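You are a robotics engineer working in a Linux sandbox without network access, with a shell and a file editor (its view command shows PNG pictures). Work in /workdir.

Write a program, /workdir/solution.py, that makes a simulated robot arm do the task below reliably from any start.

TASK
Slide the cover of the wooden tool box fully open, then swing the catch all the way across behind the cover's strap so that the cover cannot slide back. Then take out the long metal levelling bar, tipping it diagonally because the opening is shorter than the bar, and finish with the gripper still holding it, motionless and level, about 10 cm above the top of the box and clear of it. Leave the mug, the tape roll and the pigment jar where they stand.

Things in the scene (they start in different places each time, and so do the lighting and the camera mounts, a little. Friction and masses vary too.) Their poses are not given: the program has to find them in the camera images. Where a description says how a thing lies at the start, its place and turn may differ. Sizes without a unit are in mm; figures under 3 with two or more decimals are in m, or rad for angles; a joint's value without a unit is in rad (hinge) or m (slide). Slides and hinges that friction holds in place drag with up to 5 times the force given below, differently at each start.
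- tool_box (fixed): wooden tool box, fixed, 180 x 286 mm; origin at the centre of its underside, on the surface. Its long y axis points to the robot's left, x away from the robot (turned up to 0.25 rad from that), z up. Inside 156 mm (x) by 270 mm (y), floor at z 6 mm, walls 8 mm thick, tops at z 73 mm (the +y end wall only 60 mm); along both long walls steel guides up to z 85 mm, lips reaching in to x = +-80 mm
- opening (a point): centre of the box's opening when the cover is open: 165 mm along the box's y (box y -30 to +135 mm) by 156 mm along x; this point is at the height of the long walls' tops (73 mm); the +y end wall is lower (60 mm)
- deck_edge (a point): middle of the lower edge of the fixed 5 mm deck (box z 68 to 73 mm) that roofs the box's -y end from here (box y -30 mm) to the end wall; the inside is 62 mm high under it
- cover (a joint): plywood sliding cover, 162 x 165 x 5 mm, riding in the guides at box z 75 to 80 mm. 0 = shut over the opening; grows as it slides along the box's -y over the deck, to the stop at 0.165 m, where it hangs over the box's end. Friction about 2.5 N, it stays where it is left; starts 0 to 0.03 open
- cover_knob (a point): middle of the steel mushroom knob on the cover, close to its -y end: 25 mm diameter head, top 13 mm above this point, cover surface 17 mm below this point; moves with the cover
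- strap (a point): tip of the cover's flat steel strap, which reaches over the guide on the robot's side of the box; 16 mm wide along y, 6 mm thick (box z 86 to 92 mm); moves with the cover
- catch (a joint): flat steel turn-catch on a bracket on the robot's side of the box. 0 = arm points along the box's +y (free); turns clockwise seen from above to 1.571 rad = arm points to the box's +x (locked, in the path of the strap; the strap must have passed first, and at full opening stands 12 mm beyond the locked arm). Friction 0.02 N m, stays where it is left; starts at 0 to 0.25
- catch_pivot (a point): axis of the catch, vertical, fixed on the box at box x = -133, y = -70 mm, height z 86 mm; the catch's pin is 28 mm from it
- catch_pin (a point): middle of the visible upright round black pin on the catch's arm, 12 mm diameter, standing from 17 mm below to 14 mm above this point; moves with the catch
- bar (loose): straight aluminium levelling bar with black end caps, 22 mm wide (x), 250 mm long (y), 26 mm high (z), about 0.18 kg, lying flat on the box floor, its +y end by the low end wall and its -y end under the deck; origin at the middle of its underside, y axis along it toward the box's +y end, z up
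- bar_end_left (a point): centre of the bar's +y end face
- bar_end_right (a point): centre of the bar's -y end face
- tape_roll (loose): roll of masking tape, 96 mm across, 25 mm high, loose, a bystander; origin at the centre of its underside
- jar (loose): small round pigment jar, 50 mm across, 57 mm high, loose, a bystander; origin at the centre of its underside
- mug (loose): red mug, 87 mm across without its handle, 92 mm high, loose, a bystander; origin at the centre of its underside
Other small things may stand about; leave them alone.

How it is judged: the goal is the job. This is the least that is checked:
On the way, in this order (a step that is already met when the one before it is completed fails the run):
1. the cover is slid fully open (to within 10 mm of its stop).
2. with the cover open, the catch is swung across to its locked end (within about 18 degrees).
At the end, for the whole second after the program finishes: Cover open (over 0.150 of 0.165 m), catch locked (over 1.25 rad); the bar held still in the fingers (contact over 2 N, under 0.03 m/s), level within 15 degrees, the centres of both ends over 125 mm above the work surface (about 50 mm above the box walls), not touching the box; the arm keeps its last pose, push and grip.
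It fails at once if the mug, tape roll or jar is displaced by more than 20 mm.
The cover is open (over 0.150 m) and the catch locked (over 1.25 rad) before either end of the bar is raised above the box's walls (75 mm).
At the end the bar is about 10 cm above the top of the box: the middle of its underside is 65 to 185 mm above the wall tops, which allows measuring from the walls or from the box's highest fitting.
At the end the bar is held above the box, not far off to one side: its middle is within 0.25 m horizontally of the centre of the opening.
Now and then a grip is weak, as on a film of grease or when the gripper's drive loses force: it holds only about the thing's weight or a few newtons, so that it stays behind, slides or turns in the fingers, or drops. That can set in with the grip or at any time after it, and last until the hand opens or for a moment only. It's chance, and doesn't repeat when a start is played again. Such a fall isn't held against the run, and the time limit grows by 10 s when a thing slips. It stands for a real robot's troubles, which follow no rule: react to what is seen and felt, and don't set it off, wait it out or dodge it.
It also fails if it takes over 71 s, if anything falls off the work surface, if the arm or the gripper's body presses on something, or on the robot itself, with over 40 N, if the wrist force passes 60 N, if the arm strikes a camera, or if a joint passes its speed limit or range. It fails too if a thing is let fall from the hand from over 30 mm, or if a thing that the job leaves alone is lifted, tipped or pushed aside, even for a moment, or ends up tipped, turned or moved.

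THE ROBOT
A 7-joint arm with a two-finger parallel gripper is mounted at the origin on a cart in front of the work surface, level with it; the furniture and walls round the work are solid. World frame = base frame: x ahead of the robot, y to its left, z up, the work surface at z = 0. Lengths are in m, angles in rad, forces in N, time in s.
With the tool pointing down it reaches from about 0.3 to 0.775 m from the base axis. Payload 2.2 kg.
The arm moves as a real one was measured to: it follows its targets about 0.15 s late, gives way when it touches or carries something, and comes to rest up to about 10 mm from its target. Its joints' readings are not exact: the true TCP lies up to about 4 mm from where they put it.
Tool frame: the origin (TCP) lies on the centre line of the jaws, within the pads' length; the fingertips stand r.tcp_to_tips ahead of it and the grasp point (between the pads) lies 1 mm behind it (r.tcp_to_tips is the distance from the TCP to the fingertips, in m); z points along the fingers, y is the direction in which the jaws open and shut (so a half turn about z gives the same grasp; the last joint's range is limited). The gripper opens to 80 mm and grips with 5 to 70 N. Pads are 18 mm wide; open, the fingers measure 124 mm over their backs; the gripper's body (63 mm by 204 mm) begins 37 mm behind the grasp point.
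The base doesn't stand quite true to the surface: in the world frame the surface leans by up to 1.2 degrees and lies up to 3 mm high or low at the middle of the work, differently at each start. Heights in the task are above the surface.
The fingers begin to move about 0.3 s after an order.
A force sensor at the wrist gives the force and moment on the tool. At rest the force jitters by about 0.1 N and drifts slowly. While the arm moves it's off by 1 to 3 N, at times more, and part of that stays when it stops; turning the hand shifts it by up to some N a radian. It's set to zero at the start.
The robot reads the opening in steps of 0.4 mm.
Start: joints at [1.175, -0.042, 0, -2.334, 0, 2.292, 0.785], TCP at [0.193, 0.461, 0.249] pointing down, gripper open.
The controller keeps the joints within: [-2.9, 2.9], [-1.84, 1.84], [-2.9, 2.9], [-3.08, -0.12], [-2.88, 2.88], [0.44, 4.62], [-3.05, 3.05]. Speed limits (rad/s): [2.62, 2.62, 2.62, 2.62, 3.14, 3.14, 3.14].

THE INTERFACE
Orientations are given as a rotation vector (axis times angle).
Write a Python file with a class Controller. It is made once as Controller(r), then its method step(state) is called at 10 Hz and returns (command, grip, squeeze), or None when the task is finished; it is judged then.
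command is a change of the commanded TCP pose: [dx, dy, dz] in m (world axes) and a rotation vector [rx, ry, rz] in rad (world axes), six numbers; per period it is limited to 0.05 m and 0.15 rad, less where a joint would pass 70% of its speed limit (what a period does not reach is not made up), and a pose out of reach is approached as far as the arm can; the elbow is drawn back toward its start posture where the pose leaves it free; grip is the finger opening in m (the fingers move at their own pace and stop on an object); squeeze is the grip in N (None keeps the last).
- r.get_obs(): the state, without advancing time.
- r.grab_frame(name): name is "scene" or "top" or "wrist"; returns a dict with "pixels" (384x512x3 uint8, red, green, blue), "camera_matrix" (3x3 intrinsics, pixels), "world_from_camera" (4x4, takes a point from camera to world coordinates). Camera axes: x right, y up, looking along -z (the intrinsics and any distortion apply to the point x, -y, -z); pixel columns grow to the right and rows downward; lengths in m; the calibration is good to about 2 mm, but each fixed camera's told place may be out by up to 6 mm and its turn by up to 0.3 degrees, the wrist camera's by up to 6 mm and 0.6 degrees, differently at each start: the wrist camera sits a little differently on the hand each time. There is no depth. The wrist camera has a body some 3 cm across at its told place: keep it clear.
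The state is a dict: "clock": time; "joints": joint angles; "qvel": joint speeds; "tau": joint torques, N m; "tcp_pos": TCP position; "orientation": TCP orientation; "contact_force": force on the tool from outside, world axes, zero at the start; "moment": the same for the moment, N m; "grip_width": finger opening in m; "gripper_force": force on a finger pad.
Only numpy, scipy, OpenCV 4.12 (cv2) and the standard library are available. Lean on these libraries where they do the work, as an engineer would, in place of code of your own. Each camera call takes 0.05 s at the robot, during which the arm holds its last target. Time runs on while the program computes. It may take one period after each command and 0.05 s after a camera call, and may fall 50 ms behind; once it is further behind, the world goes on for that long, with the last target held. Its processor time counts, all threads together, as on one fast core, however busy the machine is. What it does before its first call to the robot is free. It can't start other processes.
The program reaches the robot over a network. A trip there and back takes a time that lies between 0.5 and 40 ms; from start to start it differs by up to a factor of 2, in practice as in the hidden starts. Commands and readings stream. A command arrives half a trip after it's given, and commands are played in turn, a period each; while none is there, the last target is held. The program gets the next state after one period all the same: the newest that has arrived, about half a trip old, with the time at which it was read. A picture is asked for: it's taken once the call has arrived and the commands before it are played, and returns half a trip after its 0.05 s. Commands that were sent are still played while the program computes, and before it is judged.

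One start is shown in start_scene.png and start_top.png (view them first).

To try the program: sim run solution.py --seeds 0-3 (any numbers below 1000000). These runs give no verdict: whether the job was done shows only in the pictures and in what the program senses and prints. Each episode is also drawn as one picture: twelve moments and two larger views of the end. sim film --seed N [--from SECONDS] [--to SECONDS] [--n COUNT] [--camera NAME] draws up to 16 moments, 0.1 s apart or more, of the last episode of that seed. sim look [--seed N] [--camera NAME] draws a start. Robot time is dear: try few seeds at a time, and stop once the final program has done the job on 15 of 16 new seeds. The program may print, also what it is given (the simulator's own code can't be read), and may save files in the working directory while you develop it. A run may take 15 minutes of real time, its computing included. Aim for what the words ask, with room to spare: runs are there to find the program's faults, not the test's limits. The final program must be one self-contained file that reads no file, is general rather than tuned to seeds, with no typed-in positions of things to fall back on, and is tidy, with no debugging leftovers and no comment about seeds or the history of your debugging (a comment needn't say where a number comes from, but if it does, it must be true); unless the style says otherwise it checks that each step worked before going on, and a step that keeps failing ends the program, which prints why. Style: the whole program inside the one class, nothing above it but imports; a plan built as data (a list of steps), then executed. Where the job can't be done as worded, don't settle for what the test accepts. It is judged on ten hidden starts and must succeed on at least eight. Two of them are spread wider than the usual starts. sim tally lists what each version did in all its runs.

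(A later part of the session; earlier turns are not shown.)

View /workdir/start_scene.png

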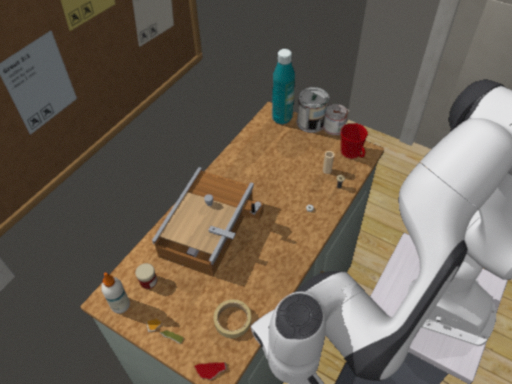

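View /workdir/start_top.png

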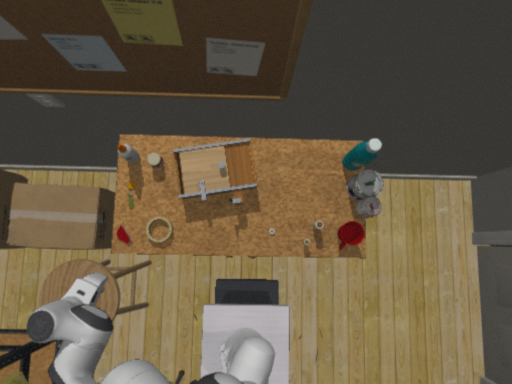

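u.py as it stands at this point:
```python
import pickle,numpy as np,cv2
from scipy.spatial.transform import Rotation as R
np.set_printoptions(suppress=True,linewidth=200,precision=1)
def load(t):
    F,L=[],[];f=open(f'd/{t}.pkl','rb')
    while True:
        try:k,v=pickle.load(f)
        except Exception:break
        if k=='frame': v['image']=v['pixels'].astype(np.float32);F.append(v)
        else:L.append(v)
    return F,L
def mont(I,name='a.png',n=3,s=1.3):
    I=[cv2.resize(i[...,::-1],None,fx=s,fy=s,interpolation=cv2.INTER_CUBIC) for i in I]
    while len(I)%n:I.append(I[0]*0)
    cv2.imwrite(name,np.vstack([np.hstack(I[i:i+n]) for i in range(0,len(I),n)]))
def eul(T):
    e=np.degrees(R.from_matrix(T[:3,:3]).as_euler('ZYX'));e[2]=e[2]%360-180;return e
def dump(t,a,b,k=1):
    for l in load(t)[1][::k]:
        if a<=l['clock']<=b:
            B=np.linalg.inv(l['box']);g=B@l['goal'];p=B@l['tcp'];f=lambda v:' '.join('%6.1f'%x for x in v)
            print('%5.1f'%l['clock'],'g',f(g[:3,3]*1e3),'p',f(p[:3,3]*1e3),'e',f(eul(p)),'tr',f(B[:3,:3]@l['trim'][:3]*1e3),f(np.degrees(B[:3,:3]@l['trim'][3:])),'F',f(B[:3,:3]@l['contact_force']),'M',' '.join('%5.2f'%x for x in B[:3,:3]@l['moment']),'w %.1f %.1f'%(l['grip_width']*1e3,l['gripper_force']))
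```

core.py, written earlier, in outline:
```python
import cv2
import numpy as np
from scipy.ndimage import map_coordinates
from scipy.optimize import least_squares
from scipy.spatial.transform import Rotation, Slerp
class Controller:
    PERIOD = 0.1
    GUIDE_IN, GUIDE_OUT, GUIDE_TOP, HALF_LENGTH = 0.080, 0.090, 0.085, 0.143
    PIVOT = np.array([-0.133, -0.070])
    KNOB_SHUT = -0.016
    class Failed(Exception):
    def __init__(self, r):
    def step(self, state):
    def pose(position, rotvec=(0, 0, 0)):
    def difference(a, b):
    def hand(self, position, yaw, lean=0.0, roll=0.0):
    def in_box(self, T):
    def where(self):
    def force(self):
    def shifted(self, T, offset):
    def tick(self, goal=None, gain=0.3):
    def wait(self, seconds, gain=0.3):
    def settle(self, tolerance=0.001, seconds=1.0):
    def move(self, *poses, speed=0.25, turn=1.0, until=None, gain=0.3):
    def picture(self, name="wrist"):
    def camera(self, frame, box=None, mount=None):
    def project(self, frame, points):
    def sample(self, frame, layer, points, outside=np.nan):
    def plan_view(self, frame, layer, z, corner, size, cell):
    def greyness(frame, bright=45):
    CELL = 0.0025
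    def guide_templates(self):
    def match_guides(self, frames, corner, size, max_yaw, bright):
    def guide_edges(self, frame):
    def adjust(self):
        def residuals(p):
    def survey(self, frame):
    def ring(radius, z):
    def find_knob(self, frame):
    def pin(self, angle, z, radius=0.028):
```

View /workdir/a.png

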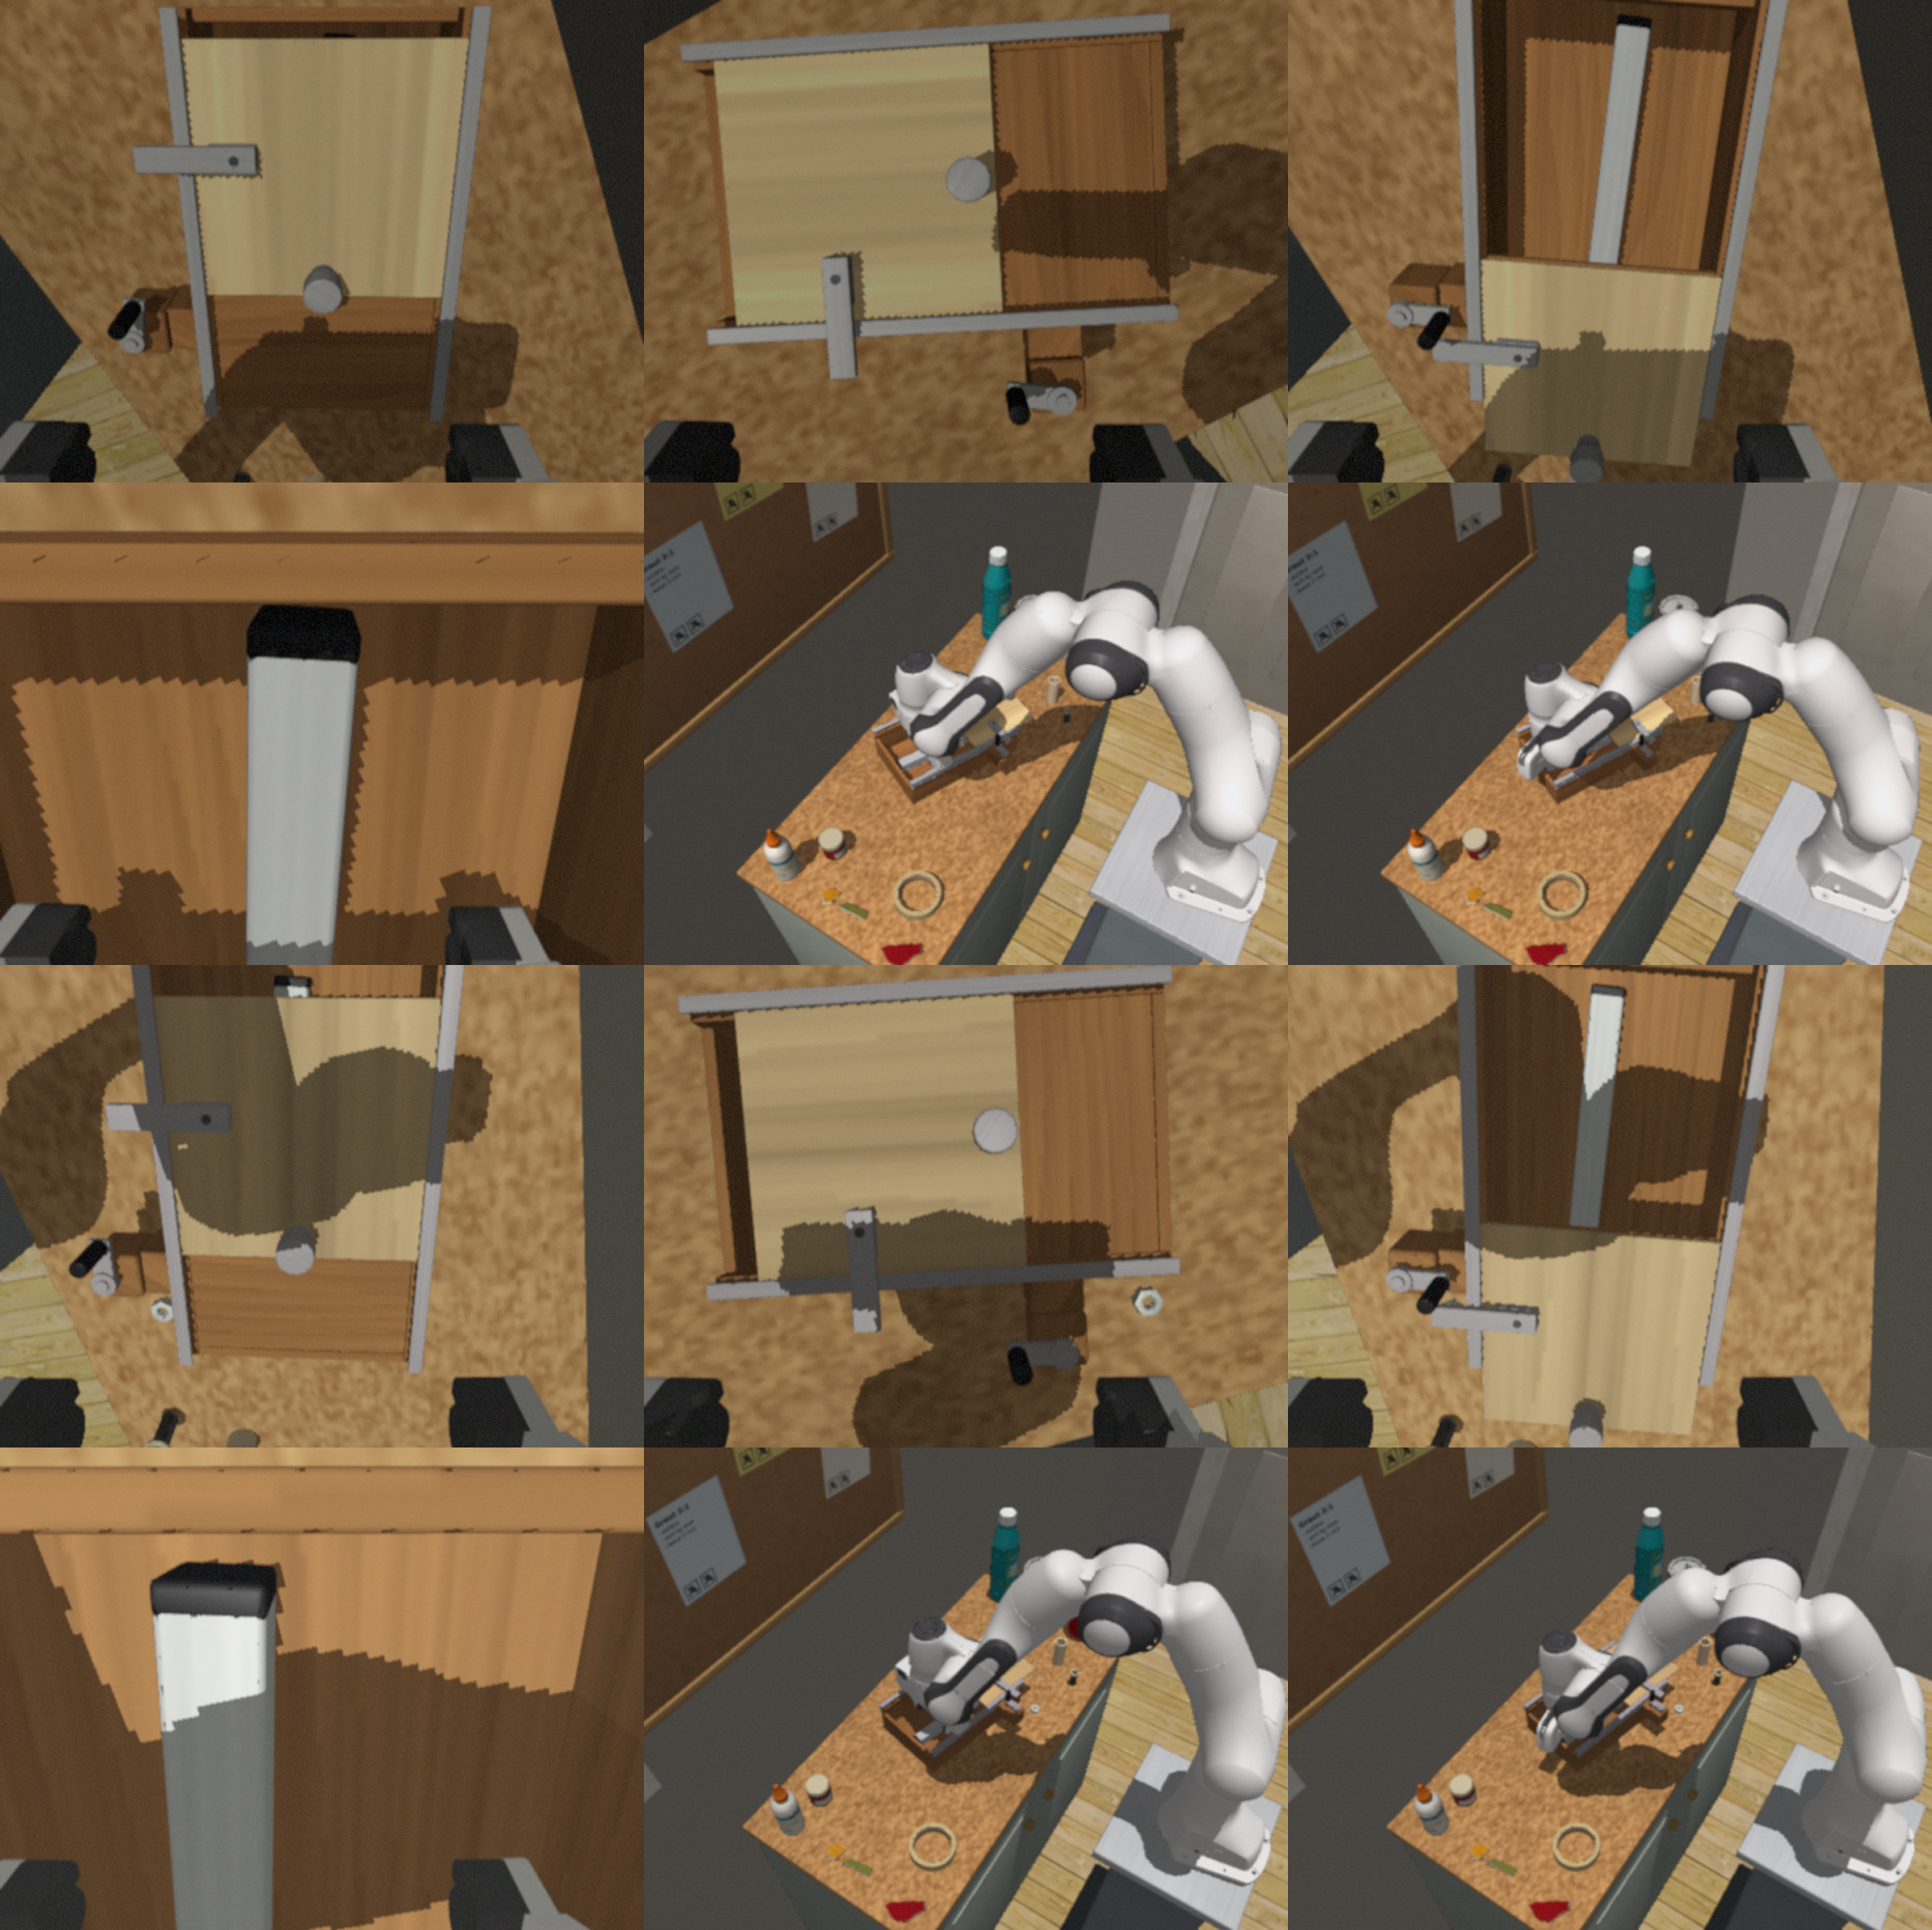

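```bash
cd /workdir; cat > kin.py <<'E'
from u import *
DH=[(0,.333,0),(0,0,-1),(0,.316,1),(.0825,0,1),(-.0825,.384,-1),(0,0,1),(.088,0,1)]
def fk(q,tool=.107+.1034):
    T=np.eye(4);Z=[];O=[]
    for (a,d,s),t in zip(DH,q):
        c=1-abs(s);ct,st=np.cos(t),np.sin(t)
        T=T@np.array([[ct,-st,0,a],[st*c,ct*c,-s,-s*d],[st*s,ct*s,c,c*d],[0,0,0,1]]);Z.append(T[:3,2]);O.append(T[:3,3])
    E=np.eye(4);E[:3,:3]=R.from_euler('z',-np.pi/4).as_matrix();E[2,3]=tool;T=T@E
    Z=np.array(Z);return T,np.vstack([np.cross(Z,T[:3,3]-np.array(O)).T,Z.T])
def diff(a,b): return np.r_[a[:3,3]-b[:3,3],R.from_matrix(a[:3,:3]@b[:3,:3].T).as_rotvec()]
def plot(rows,name,W=1900,H=190):
    out=[]
    for r in rows:
        im=np.full((H,W,3),255,np.uint8);m=max(abs(np.array(y)).max() for y in r)+1e-9
        cv2.line(im,(0,H//2),(W,H//2),(200,200,200))
        for y,c in zip(r,[(255,0,0),(0,0,255),(0,150,0)]):
            cv2.polylines(im,[np.c_[np.linspace(0,W,len(y)),H/2-np.array(y)/m*H*.48].astype(np.int32)],False,c,1,cv2.LINE_AA)
        cv2.putText(im,'%.4f'%m,(3,14),0,.5,(0,0,0));im[-1]=0;out.append(im)
    cv2.imwrite(name,np.vstack(out))
E
cat > t2.py <<'E'
from kin import *
np.set_printoptions(precision=4)
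F,L=load('226e')
for l in L[::100]: print((np.linalg.inv(fk(l['joints'])[0])@l['tcp'])[:3,3],diff(l['tcp'],fk(l['joints'])[0])[3:],l['joints'])
q=np.array([l['joints'] for l in L]);qv=np.array([l['qvel'] for l in L]);E=[]
for i,l in enumerate(L):
    J=fk(l['joints'])[1];e=.5*(diff(L[max(i-2,0)]['sent'],l['tcp'])+diff(L[max(i-3,0)]['sent'],l['tcp']))
    E.append(np.linalg.pinv(J)@e)
E=np.array(E)
plot([[np.clip(E[:,j],-.04,.04),np.clip(qv[:,j]*.1,-.01,.01)] for j in range(7)]+[[q[:,2]]],'a.png')
print(np.round([l['clock'] for l in L[:70]],3))
E
python3 t2.py
```

View /workdir/a.png

```text
[ 0.     -0.      0.0008] [-0. -0. -0.] [ 1.1749 -0.0426  0.     -2.3373  0.      2.2923  0.7854]
[ 0.     -0.      0.0008] [ 0.  0. -0.] [-0.1865  0.4099 -0.0441 -2.1731  0.0602  2.5955  0.7238]
[ 0.     -0.      0.0008] [ 0.  0. -0.] [-0.0656  0.1693 -0.0015 -2.5296  0.0235  2.7025  0.1283]
[ 0.     -0.      0.0008] [ 0.  0. -0.] [ 0.1292  0.5974  0.0117 -2.0181 -0.0062  2.6351 -0.4222]
[0.    0.367 0.467 0.567 0.667 0.767 0.867 0.967 1.067 1.167 1.267 1.367 1.467 1.567 1.667 1.767 1.867 1.967 2.067 2.167 2.267 2.367 2.467 2.567 2.667 2.767 2.867 3.033 3.133 3.233 3.333 3.433 3.533
 3.633 3.733 3.833 3.933 4.033 4.133 4.233 4.333 4.433 4.533 4.633 4.733 4.833 4.933 5.033 5.133 5.233 5.4   5.5   5.6   5.7   5.8   5.9   6.    6.1   6.2   6.3   6.4   6.5   6.6   6.7   6.8   6.9
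 7.    7.1   7.2   7.3  ]
```

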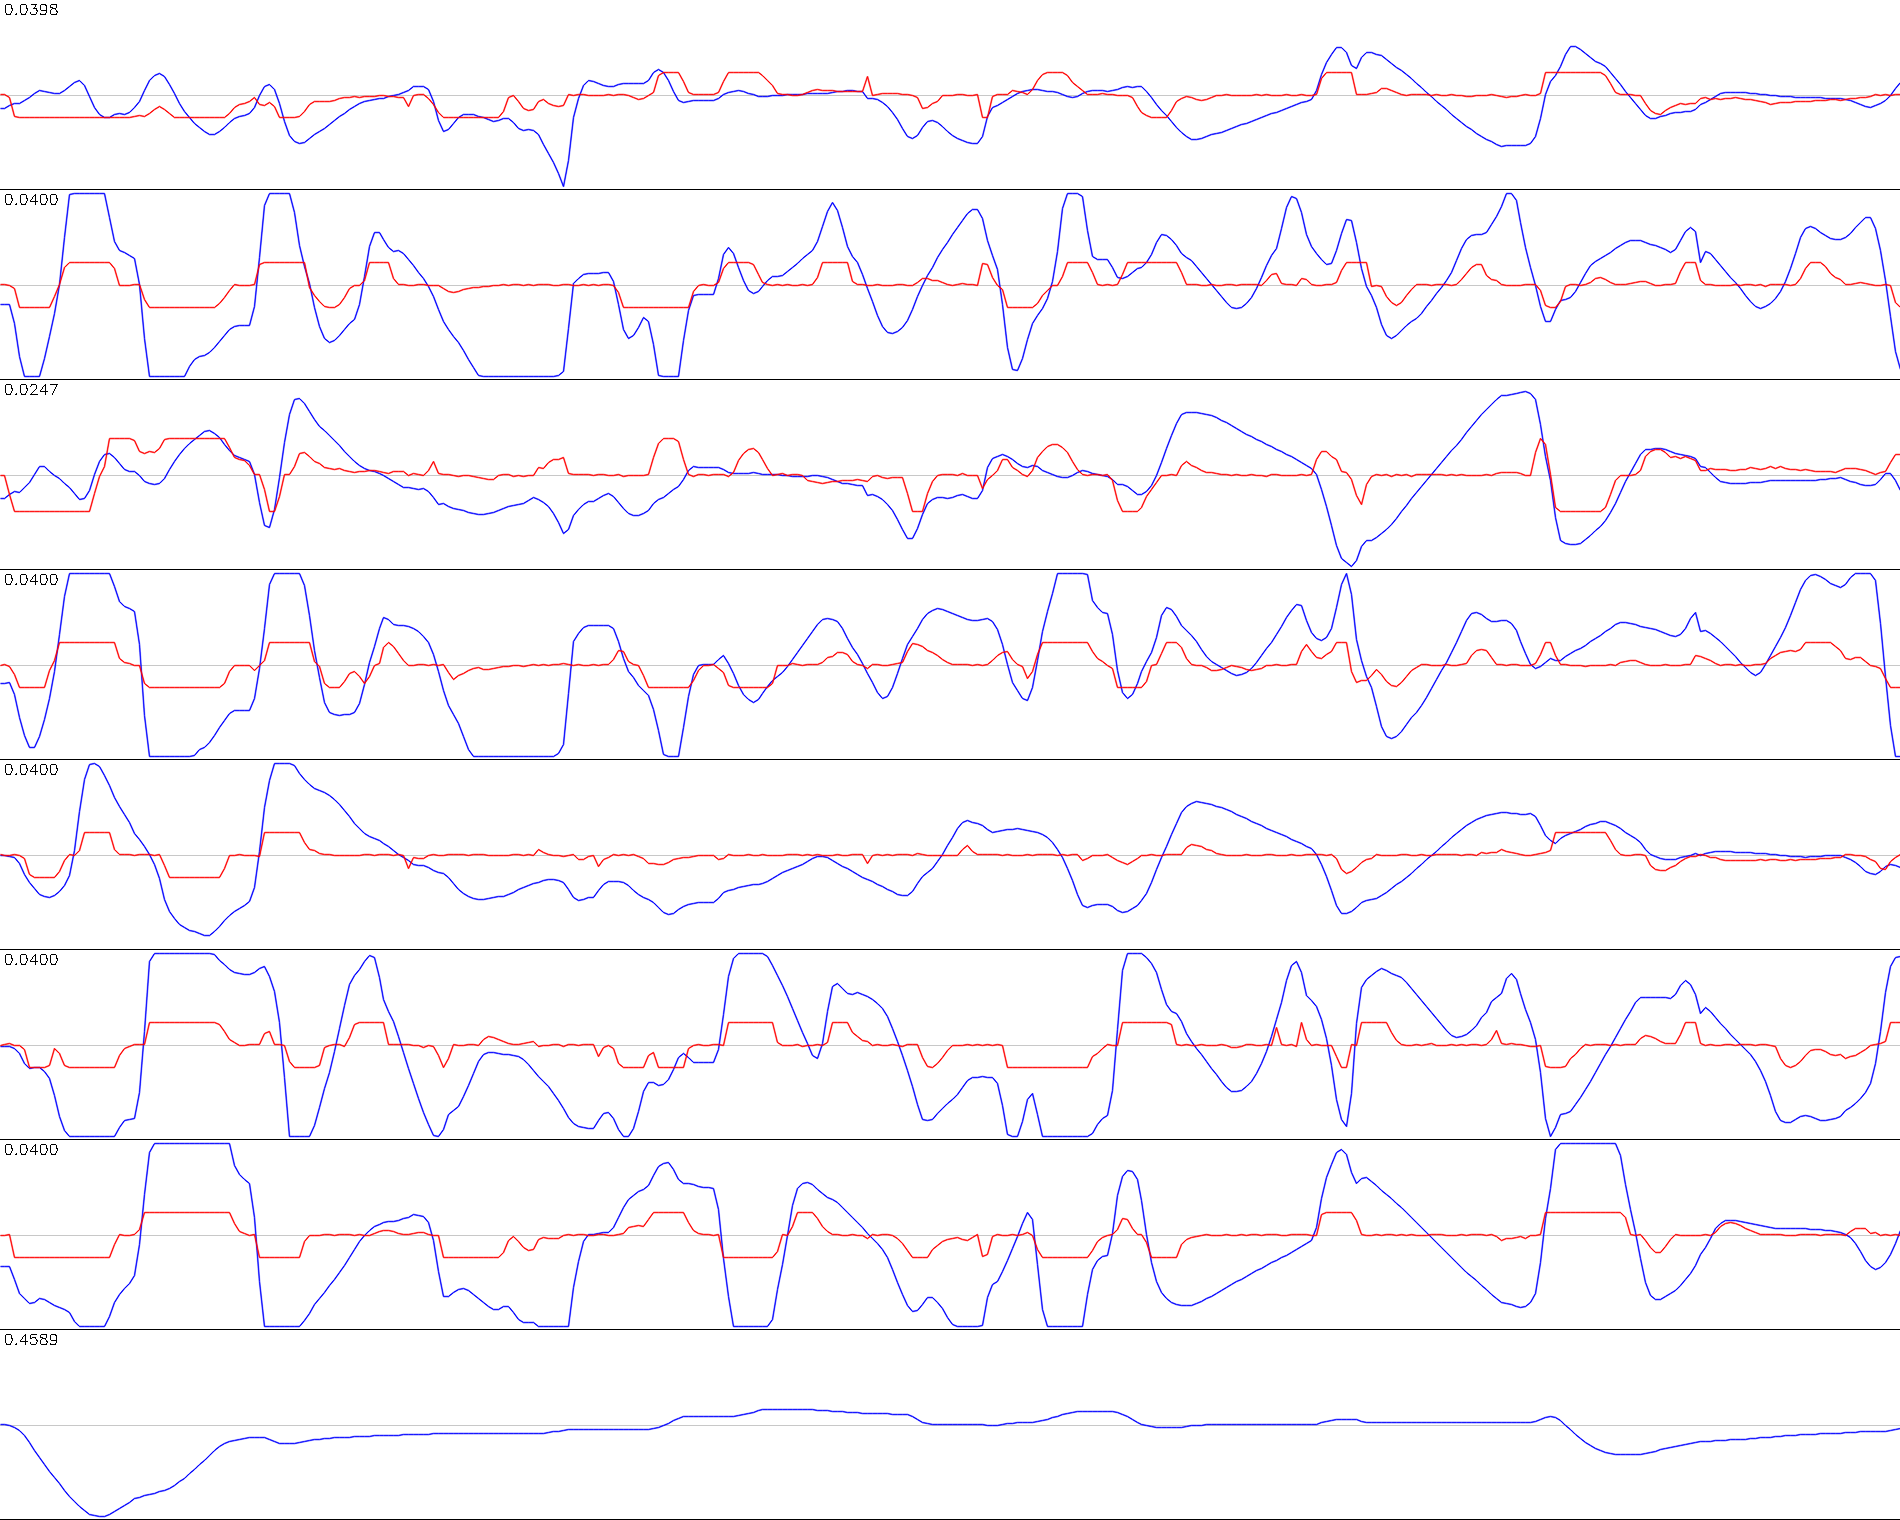

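```bash
cd /workdir; which gcc cc clang; cat > fit.py <<'E'
from kin import *
from scipy.optimize import least_squares
np.set_printoptions(precision=3)
Q0=np.array([1.175,-.042,0,-2.334,0,2.292,.785]);TOOL=.2112
def mass(q):
    T=np.eye(4);Z=[];O=[];M=np.eye(7)*.1
    for i,((a,d,s),t) in enumerate(zip(DH,q)):
        c=1-abs(s);ct,st=np.cos(t),np.sin(t)
        T=T@np.array([[ct,-st,0,a],[st*c,ct*c,-s,-s*d],[st*s,ct*s,c,c*d],[0,0,0,1]]);Z.append(T[:3,2]);O.append(T[:3,3])
        m,cm=[(3,[0,0,0]),(3,[0,-.07,0]),(2.3,[.04,0,-.03]),(2.6,[-.046,.063,0]),(2.3,[0,.03,-.1]),(1.8,[.06,-.04,0]),(1.5,[0,0,.11])][i]
        p=(T@np.r_[cm,1])[:3];J=np.zeros((3,7));J[:,:i+1]=np.cross(Z,p-np.array(O)).T;M+=m*J.T@J
    return M
def ik(q,T,k):
    J=fk(q,TOOL)[1];q=q+k*(np.eye(7)-np.linalg.pinv(J)@J)@(Q0-q)
    for _ in range(3):
        P,J=fk(q,TOOL);q=q+np.linalg.pinv(J)@diff(T,P)
    return q
P0=np.r_[40,30,50,25,35,25,10, 4,6,5,5,3,2,1, 750,15,37,2, .6,.8,.6,.9,.8,.5,.4, .03]
def stepq(P,q,v,qd,J,M,te,dt,fr):
    Jt=J[:3].T@J[:3];Jr=J[3:].T@J[3:];I=np.eye(7)
    K=P[:,:7,None]*I+P[:,14,None,None]*Jt+P[:,15,None,None]*Jr
    D=P[:,7:14,None]*I+P[:,16,None,None]*Jt+P[:,17,None,None]*Jr
    A=M+dt*D+dt*dt*K;b=v@M+dt*(np.einsum('bij,bj->bi',K,qd-q)+te)
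    Ai=np.linalg.inv(A);f=P[:,18:25]*dt;v=np.einsum('bij,bj->bi',Ai,b+fr)
    for it in range(4):
        for j in range(7):
            n=np.clip(fr[:,j]-v[:,j]/Ai[:,j,j],-f[:,j],f[:,j]);v+=Ai[:,:,j]*(n-fr[:,j])[:,None];fr[:,j]=n
    return q+dt*v,v
if __name__=='__main__':
    L=load('226e')[1];q=np.array([l['joints'] for l in L]);best=[]
    for k in (0.01,.02,.03,.04,.05,.07,.1,.15,.2):
        x=q[0];Q=[]
        for l in L: x=ik(x,l['sent'],k);Q.append(x)
        Q=np.array(Q);e=abs(Q[:-3,2]-q[3:,2]).mean();best.append((e,k,Q));print(k,e)
    Q=min(best)[2];t=np.array([l['clock'] for l in L]);t[0]=t[1]-.1
    Js=[fk(x,TOOL)[1] for x in q];Ms=[mass(x) for x in q]
    te=[fk(l['joints'],.0)[1].T@np.r_[l['contact_force'],l['moment']]*0 for l in L]
    free=np.array([np.linalg.norm(l['contact_force'])<3.5 and l['gripper_force']<1 for l in L]);free=np.convolve(~free,np.ones(7),'same')==0
    def sim(P):
        x=np.tile(q[0],(len(P),1));v=x*0;fr=x*0;out=[]
        for i in range(1,len(L)):
            n=round((t[i]-t[i-1])/.025);dt=(t[i]-t[i-1])/n
            for s in range(n):
                u=1-(n-1-s)*dt/.1-P[:,25]/.1
                a,b,c=Q[max(i-3,0)],Q[max(i-2,0)],Q[i-1]
                qd=b+np.clip(u,0,1)[:,None]*(c-b)+np.clip(u,-1,0)[:,None]*(b-a)
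                x,v=stepq(P,x,v,qd,Js[i],Ms[i],te[i],dt,fr)
            if not free[i]: x=np.tile(q[i],(len(P),1));v=np.tile(L[i]['qvel'],(len(P),1))
            out.append((x-q[i])@Js[i].T*np.repeat([1e3,200],3))
        return np.stack(out,1).reshape(len(P),-1)
    f=lambda z:np.r_[sim((P0*np.exp(z))[None])[0],z*2]
    def jac(z):
        r=sim(P0*np.exp(z+np.vstack([z*0,np.eye(26)*.03])));return np.vstack([((r[1:]-r[0])/.03).T,np.eye(26)*2])
    print(f(np.zeros(26))[:-26].reshape(-1,6).std(0))
    r=least_squares(f,np.zeros(26),jac,max_nfev=20,loss='soft_l1')
    print(P0*np.exp(r.x),r.fun[:-26].reshape(-1,6).std(0));np.save('P.npy',P0*np.exp(r.x))
E
time python3 fit.py
```

```text
0.01 0.36425551594459604
0.02 0.33663245933868924
0.03 0.3242193512342113
0.04 0.3174095131821167
0.05 0.3131742441925888
0.07 0.3082407705754126
0.1 0.3045085489776038
0.15 0.30160827711956645
0.2 0.3001661835275214
[3.842 3.508 7.545 2.29  3.139 4.223]
[ 48.008  43.737  38.629  57.841  23.857   7.877  16.598   6.972   9.621   6.976   8.165   3.955   0.12    2.194 537.323  11.471  31.14    1.778   0.81    2.079   0.251   0.901   0.308   0.573
   0.375   0.073] [2.473 1.515 5.313 1.873 2.336 0.923]
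which: no gcc in (/usr/local/sbin:/usr/local/bin:/usr/sbin:/usr/bin:/sbin:/bin)
which: no cc in (/usr/local/sbin:/usr/local/bin:/usr/sbin:/usr/bin:/sbin:/bin)
which: no clang in (/usr/local/sbin:/usr/local/bin:/usr/sbin:/usr/bin:/sbin:/bin)

real	0m16.596s
user	0m21.934s
sys	0m0.108s
```

```bash
cd /workdir; sed -i 's/@(Q0-q)/@((Q0-q)*np.eye(7)[2])/; s/(0.01,.02,.03,.04,.05,.07,.1,.15,.2)/(.03,.05,.06,.07,.08,.1,.12,.15,.2,.3)/' fit.py; python3 fit.py
```

```text
0.03 0.07979452546546424
0.05 0.038588490844013015
0.06 0.026763603420415196
0.07 0.018784428752260388
0.08 0.01722779666833003
0.1 0.020267630199593187
0.12 0.023948338683250563
0.15 0.03191415200474567
0.2 0.040739001968195965
0.3 0.05019956748960935
[3.337 3.211 3.997 0.806 1.722 3.918]
[ 33.835  48.295  49.809  18.286  73.4    39.338  14.461   8.87    7.186   9.382   4.157   6.465   3.57    1.512 501.83   12.814  12.422   1.748   0.422   1.417   0.587   0.492   1.713   1.375
   0.439   0.088] [0.993 0.875 1.022 0.42  0.451 0.425]
```

```bash
cd /workdir; cat > tune.py <<'E'
import os;os.environ['OMP_NUM_THREADS']=os.environ['OPENBLAS_NUM_THREADS']='1'
from fit import *
from core import Controller as C0
from multiprocessing import Pool
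PT=np.load('P.npy')
class C(C0):
    def guide_templates(s):return 0
    def tick(s,goal=None,gain=1):
        al,v0,k,lag,ki,kp=s.p;old=s.goal
        if goal is not None:s.goal=goal
        h=s.history=([s.history[0]]*5+s.history)[-5:];i=int(lag);w=lag-i
        e=(1-w)*diff(h[-i],s.tcp)+w*diff(h[-i-1],s.tcp);s.history=h+[s.goal]
        s.E.append((.3*diff(h[-2],s.tcp)+.7*diff(h[-3],s.tcp))*s.w)
        J=fk(s.state['joints'],TOOL)[1];Ji=np.linalg.pinv(J)
        K=np.diag(PT[:7])+J.T@np.diag(np.repeat(PT[14:16],3))@J
        sg=np.tanh(Ji@(diff(s.goal,old)/.1+k*e)/v0)
        s.trim+=ki*np.clip(e,-.003,.003)
        o=s.trim+kp*e+J@np.linalg.solve(K,al*PT[18:25]*sg)
        T=s.goal.copy();T[:3,3]+=o[:3];T[:3,:3]=R.from_rotvec(o[3:]).as_matrix()@T[:3,:3];s.sent=T
        yield 1
    def execute(s):
        s.E=[];s.box=s.pose([.6,0.03,0],[0,0,-.2])
        for p,y,v,w in [([0,-.03,.14],0,.25,.1),([0,-.03,.1],0,.08,1),([0,-.18,.1],0,.1,.5),([0,-.18,.15],0,.2,.3),([0,.1,.09],.7,.25,.1),([0,.1,.03],.7,.05,1),([-.015,.1,.03],.8,.03,1),([-.015,.1,.08],.8,.04,1),([0,.1,.08],1.57,.04,.7),([0,.16,.1],1.57,.05,1)]:
            s.w=w;yield from s.move(s.hand(p,y),speed=v);yield from s.wait(.3);s.w=1.5;yield from s.wait(.4)
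def run(p,P=PT):
    c=C(None);c.p=p;q=qd=np.array([0,.1,0,-2.1,0,2.2,.8]);v=np.zeros((1,7));fr=v*0;Q=[q]*3;P=P[None]
    while True:
        T,J=fk(q,TOOL)
        if c.step(dict(joints=q,tcp_pos=T[:3,3],orientation=R.from_matrix(T[:3,:3]).as_rotvec())) is None:break
        Q.append(ik(Q[-1],c.sent,.08));M=mass(q);x=q[None]
        for s in range(4):
            u=(s+1)/4-P[0,25]/.1;a,b,d=Q[-3:]
            x,v=stepq(P,x,v,b+np.clip(u,0,1)*(d-b)+np.clip(u,-1,0)*(b-a),J,M,0,.025,fr)
        q=x[0]
    return np.array(c.E)*np.repeat([1e3,100],3)
P2=PT.copy();P2[18:25]*=[.8,.8,1,1.2,.7,.8,.8];P2[25]=.1
def cost(p):return np.sqrt((run(p)**2).mean()+(run(p,P2)**2).mean())
if __name__=='__main__':
    for p in ([0,1,0,2.5,0,0],[0,1,0,2.5,.3,0]):E=run(p);print(p,E.std(0),abs(E).max(0))
    m=np.log([.9,.02,2,2.7,.05,.2]);sd=np.array([.2,.7,.7,.1,.6,.7]);rg=np.random.default_rng(0)
    with Pool(4) as pl:
        for it in range(7):
            Z=m+sd*rg.normal(size=(40,6));c=pl.map(cost,np.exp(Z));el=Z[np.argsort(c)[:8]];m=el.mean(0);sd=.5*sd+.5*el.std(0);print(min(c),np.exp(m))
    E=run(np.exp(m));print(E.std(0),abs(E).max(0))
E
time python3 tune.py
```

```bash
cd /workdir; cat > geo.py <<'E'
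import numpy as np
from scipy.spatial import ConvexHull
from scipy.spatial.transform import Rotation as R
# approximate hand hull, tool frame, mm
V=[(sx*x,sy*y,z) for sx in(-1,1) for sy in(-1,1) for x,y,z in [(14,92,-38.5),(17,96,-44),(8,101,-44),(19,97,-70),(10,103,-95),(22,95,-100),(31.5,15,-100)]]
H=ConvexHull(V).equations
def seg(a,b):return np.linspace(a,b,120)
ED={'+x':np.vstack([seg([80,-30,85],[80,143,85]),seg([78,-30,73],[78,143,73]),seg([78,-30,62],[78,143,62])]),
'-x':np.vstack([seg([-80,-30,85],[-80,143,85]),seg([-78,-30,73],[-78,143,73]),seg([-78,143,50],[-78,143,73])]),
'end':np.vstack([seg([-78,135,60],[78,135,60]),seg([-78,143,60],[78,143,60])]),'deck':seg([-78,-30,80],[78,-30,80])}
def clr(p,yaw,lean,roll):
    M=R.from_euler('ZYX',[yaw,lean,180+roll],degrees=True).as_matrix()
    return {k:round(float((((e-p)@M)@H[:,:3].T+H[:,3]).max(1).min()),1) for k,e in ED.items()}
if __name__=='__main__':
  for x,y,yaw,lean,roll in [(0,90,36,0,0),(0,90,40,0,0),(0,100,40,0,0),(-4,95,42,0,0),(0,95,42,-8,0),(0,95,45,-10,0),(-10,100,45,0,0),(-10,110,48,0,0),(-15,115,52,0,0),(-10,95,40,0,0),(-15,95,40,0,0),(-20,95,38,0,0),(-20,95,38,10,0),(-30,95,36,15,0)]:
    print(x,y,yaw,lean,roll,clr([x,y,30],yaw,lean,roll),'slack',round((80*np.sin(np.radians(yaw))-18*np.cos(np.radians(yaw))-22)/2,1))
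E
python3 geo.py
```

```text
[0, 1, 0, 2.5, 0, 0] [3.182 0.82  2.797 0.639 1.589 1.559] [6.217 2.861 6.185 2.066 3.662 4.347]
[0, 1, 0, 2.5, 0.3, 0] [2.399 0.829 1.88  0.514 1.107 1.405] [7.786 5.024 5.27  1.804 4.437 4.487]
0.7383973214621531 [0.907 0.015 2.369 2.818 0.032 0.216]
0.7105042982911324 [0.987 0.015 1.647 2.852 0.032 0.261]
0.695218720093493 [0.966 0.016 1.913 2.815 0.025 0.291]
0.6891197551771558 [0.943 0.016 2.079 2.829 0.018 0.39 ]
0.6584268359747443 [0.957 0.017 1.566 2.869 0.016 0.462]
0.632200977653891 [0.98  0.015 1.308 2.894 0.019 0.576]
0.6221092763878602 [1.013 0.015 1.018 2.877 0.018 0.602]
[0.573 0.465 0.522 0.233 0.211 0.542] [1.372 1.446 1.755 0.707 0.628 2.451]

real	1m4.954s
user	3m34.476s
sys	0m0.095s
```

```text
0 90 36 0 0 {'+x': 7.2, '-x': 14.7, 'end': 8.5, 'deck': 30.5} slack 5.2
0 90 40 0 0 {'+x': 3.3, '-x': 8.7, 'end': 8.5, 'deck': 32.8} slack 7.8
0 100 40 0 0 {'+x': 3.3, '-x': 14.2, 'end': 8.5, 'deck': 42.3} slack 7.8
-4 95 42 0 0 {'+x': 4.8, '-x': 5.2, 'end': 8.5, 'deck': 38.9} slack 9.1
0 95 42 -8 0 {'+x': 6.1, '-x': 0.4, 'end': 5.8, 'deck': 33.9} slack 9.1
0 95 45 -10 0 {'+x': 4.8, '-x': -6.1, 'end': 5.1, 'deck': 34.4} slack 10.9
-10 100 45 0 0 {'+x': 7.7, '-x': -0.7, 'end': 8.5, 'deck': 45.8} slack 10.9
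-10 110 48 0 0 {'+x': 5.1, '-x': 2.4, 'end': 8.5, 'deck': 57.7} slack 12.7
-15 115 52 0 0 {'+x': 6.7, '-x': -1.8, 'end': 8.5, 'deck': 66.2} slack 15.0
-10 95 40 0 0 {'+x': 12.4, '-x': 3.1, 'end': 8.5, 'deck': 37.5} slack 7.8
-15 95 40 0 0 {'+x': 16.9, '-x': -0.9, 'end': 8.5, 'deck': 37.5} slack 7.8
-20 95 38 0 0 {'+x': 23.5, '-x': -2.1, 'end': 8.5, 'deck': 36.2} slack 6.5
-20 95 38 10 0 {'+x': 16.4, '-x': 7.7, 'end': 5.1, 'deck': 41.5} slack 6.5
-30 95 36 15 0 {'+x': 23.1, '-x': 6.3, 'end': 3.2, 'deck': 42.5} slack 5.2
```

```bash
cd /workdir; cat > t3.py <<'E'
from u import *
I=[]
for t in ('p878983','p878981','3b13','226e'):
    F=pickle.load(open(f'd/{t}.pkl','rb')) if t[0]=='p' else load(t)[0]
    f=[f for f in F if f['name']=='wrist'][0];im=f['pixels'];I.append((255*(im[310:]/255.)**.6).astype(np.uint8))
    print(t,im[355,20:90:6].max(1),im[355,340:420:6].max(1),im[325:345,50].max(1))
mont(I,n=1,s=3.8)
E
python3 t3.py
```

View /workdir/a.png

```text
p878983 [ 31  28  32  28  29  24  28  25  39 140 134 147] [135 144 142 142 140  26  26  30  34  32  30  32  25  92] [138 135 135 137 136 138 138 136 135 130 130 135 137 128 100  49  25  27  26  34]
p878981 [ 29  35  30  31  31 130 164 168 163 167 161 167] [171  33  36  39  34  45  38  40  29 105 105 104 148  67] [169 171 169 169 166 164 163 160 161 165 166 168 164 163 157 152 148 149 126 101]
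3b13 [ 35  38  37  41  38  38  23  18  29 154 158 158] [158 153 155 143  35  40  41  41  40  45  31 119 129 128] [149 147 151 151 153 151 141 135 138 120  77  40  32  32  39  35  35  39  35  42]
226e [ 31  33  30  23  32  34  31  32 155 163 167 164] [165 164 164  92  31  31  36  31  33  31  23  33  23  93] [160 160 150 119  64  31  28  34  28  33  27  35  28  29  30  29  20  20  28  33]
```

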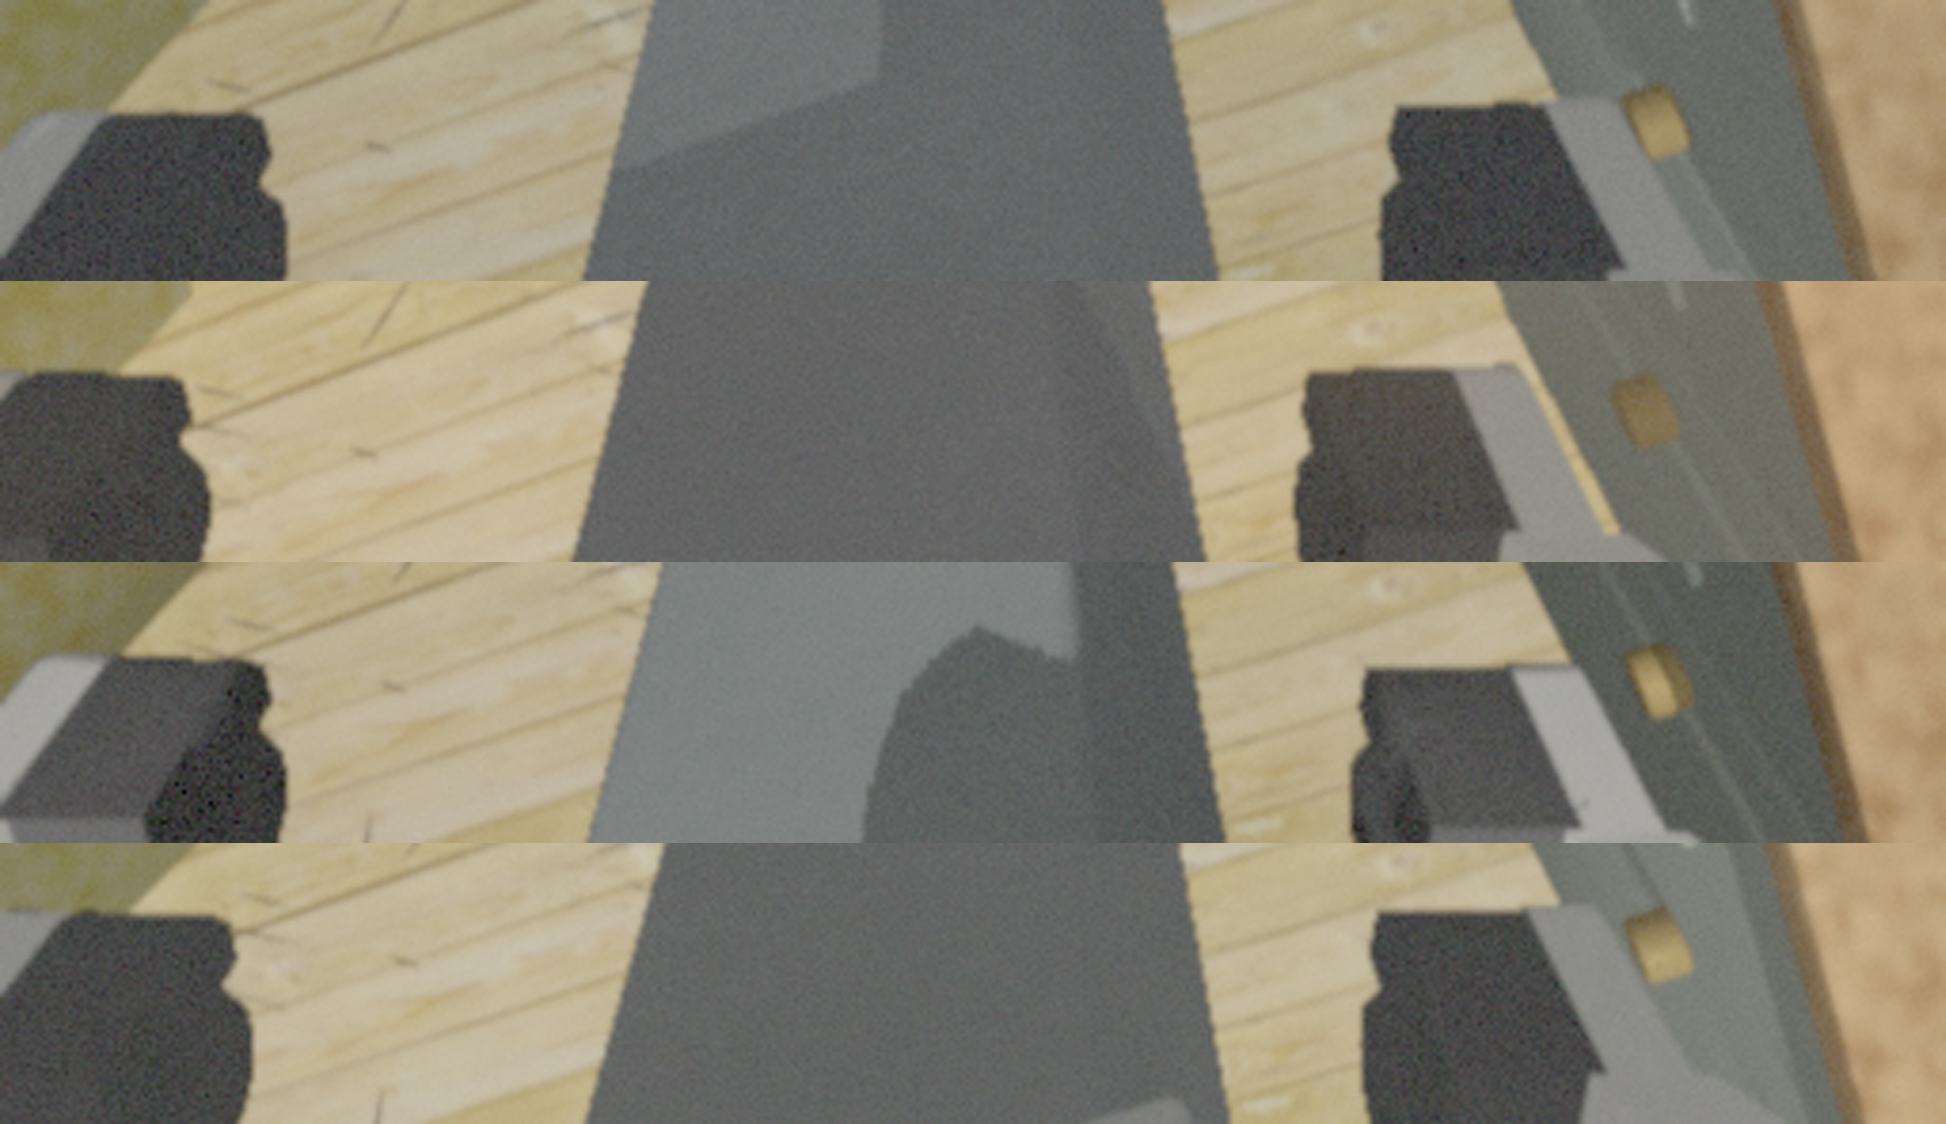

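```bash
cd /workdir; cat > t4.py <<'E'
from u import *
from core import Controller as C
for t,m in (('p878983',None),('p878981',None),('3b13',[-.3,4.6,-.7+3.2,2.7,4,3.3]),('226e',[-.4,.6,-1.5,3.9,-2.3,.6])):
    F=pickle.load(open(f'd/{t}.pkl','rb')) if t[0]=='p' else load(t)[0]
    W=[f for f in F if f['name']=='wrist'];f=W[0];st=f.get('st') or f['state']
    light=np.max([w['pixels'].max(2) for w in W[:2]],0).astype(np.float32);dark=np.clip((100-light)/50,0,1)
    T=np.linalg.inv(C.pose(st['tcp_pos'],st['orientation']))@f['world_from_camera']
    if m:T=T@C.pose(np.array(m[:3])/1e3,np.array(m[3:])/1e3)
    P=f['camera_matrix']@np.diag([1,-1,-1])@np.linalg.inv(T)[:3]
    for side in(-1,1):
        k=np.zeros((28,40),np.float32);k[14:,20:]=1;k=k[:,::side].copy()
        p=P@[.009,side*.04,.008,1];p=p[:2]/p[2];u0,v0=np.maximum(p-[70,60],0).astype(int)
        s=cv2.matchTemplate(dark[v0:v0+120,u0:u0+140],k,cv2.TM_SQDIFF);mn,_,at,_=cv2.minMaxLoc(s);px=np.add(at,[u0+19.5,v0+13.5])
        r=np.linalg.solve(P[:,:3],np.r_[px,1]);print(t,p,px,mn/k.size,(T[:3,3]+r*(.007-T[2,3])/r[2])*1e3)
E
python3 t4.py
```

```text
p878983 [ 60.9 310.6] [ 69.5 339.5] 0.010169628688267299 [  0.1 -38.7   7. ]
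p878983 [356.2 310.8] [365.5 337.5] 0.006036077226911273 [ 0.8 43.1  7. ]
p878981 [ 60.9 310.6] [ 48.5 334.5] 0.01089003426688058 [  1.8 -44.2   7. ]
p878981 [356.2 310.7] [343.5 333.5] 0.008452905927385602 [ 2.2 36.9  7. ]
3b13 [ 67.5 325.1] [ 69.5 335.5] 0.009338923863002233 [  6.3 -39.5   7. ]
3b13 [356.4 326.5] [358.5 337.5] 0.005409295218331473 [ 6.1 40.6  7. ]
226e [ 58.3 316.2] [ 60.5 328.5] 0.010569981166294642 [  5.8 -39.5   7. ]
226e [358.1 316.3] [360.5 328.5] 0.010555430821010044 [ 5.8 40.7  7. ]
```

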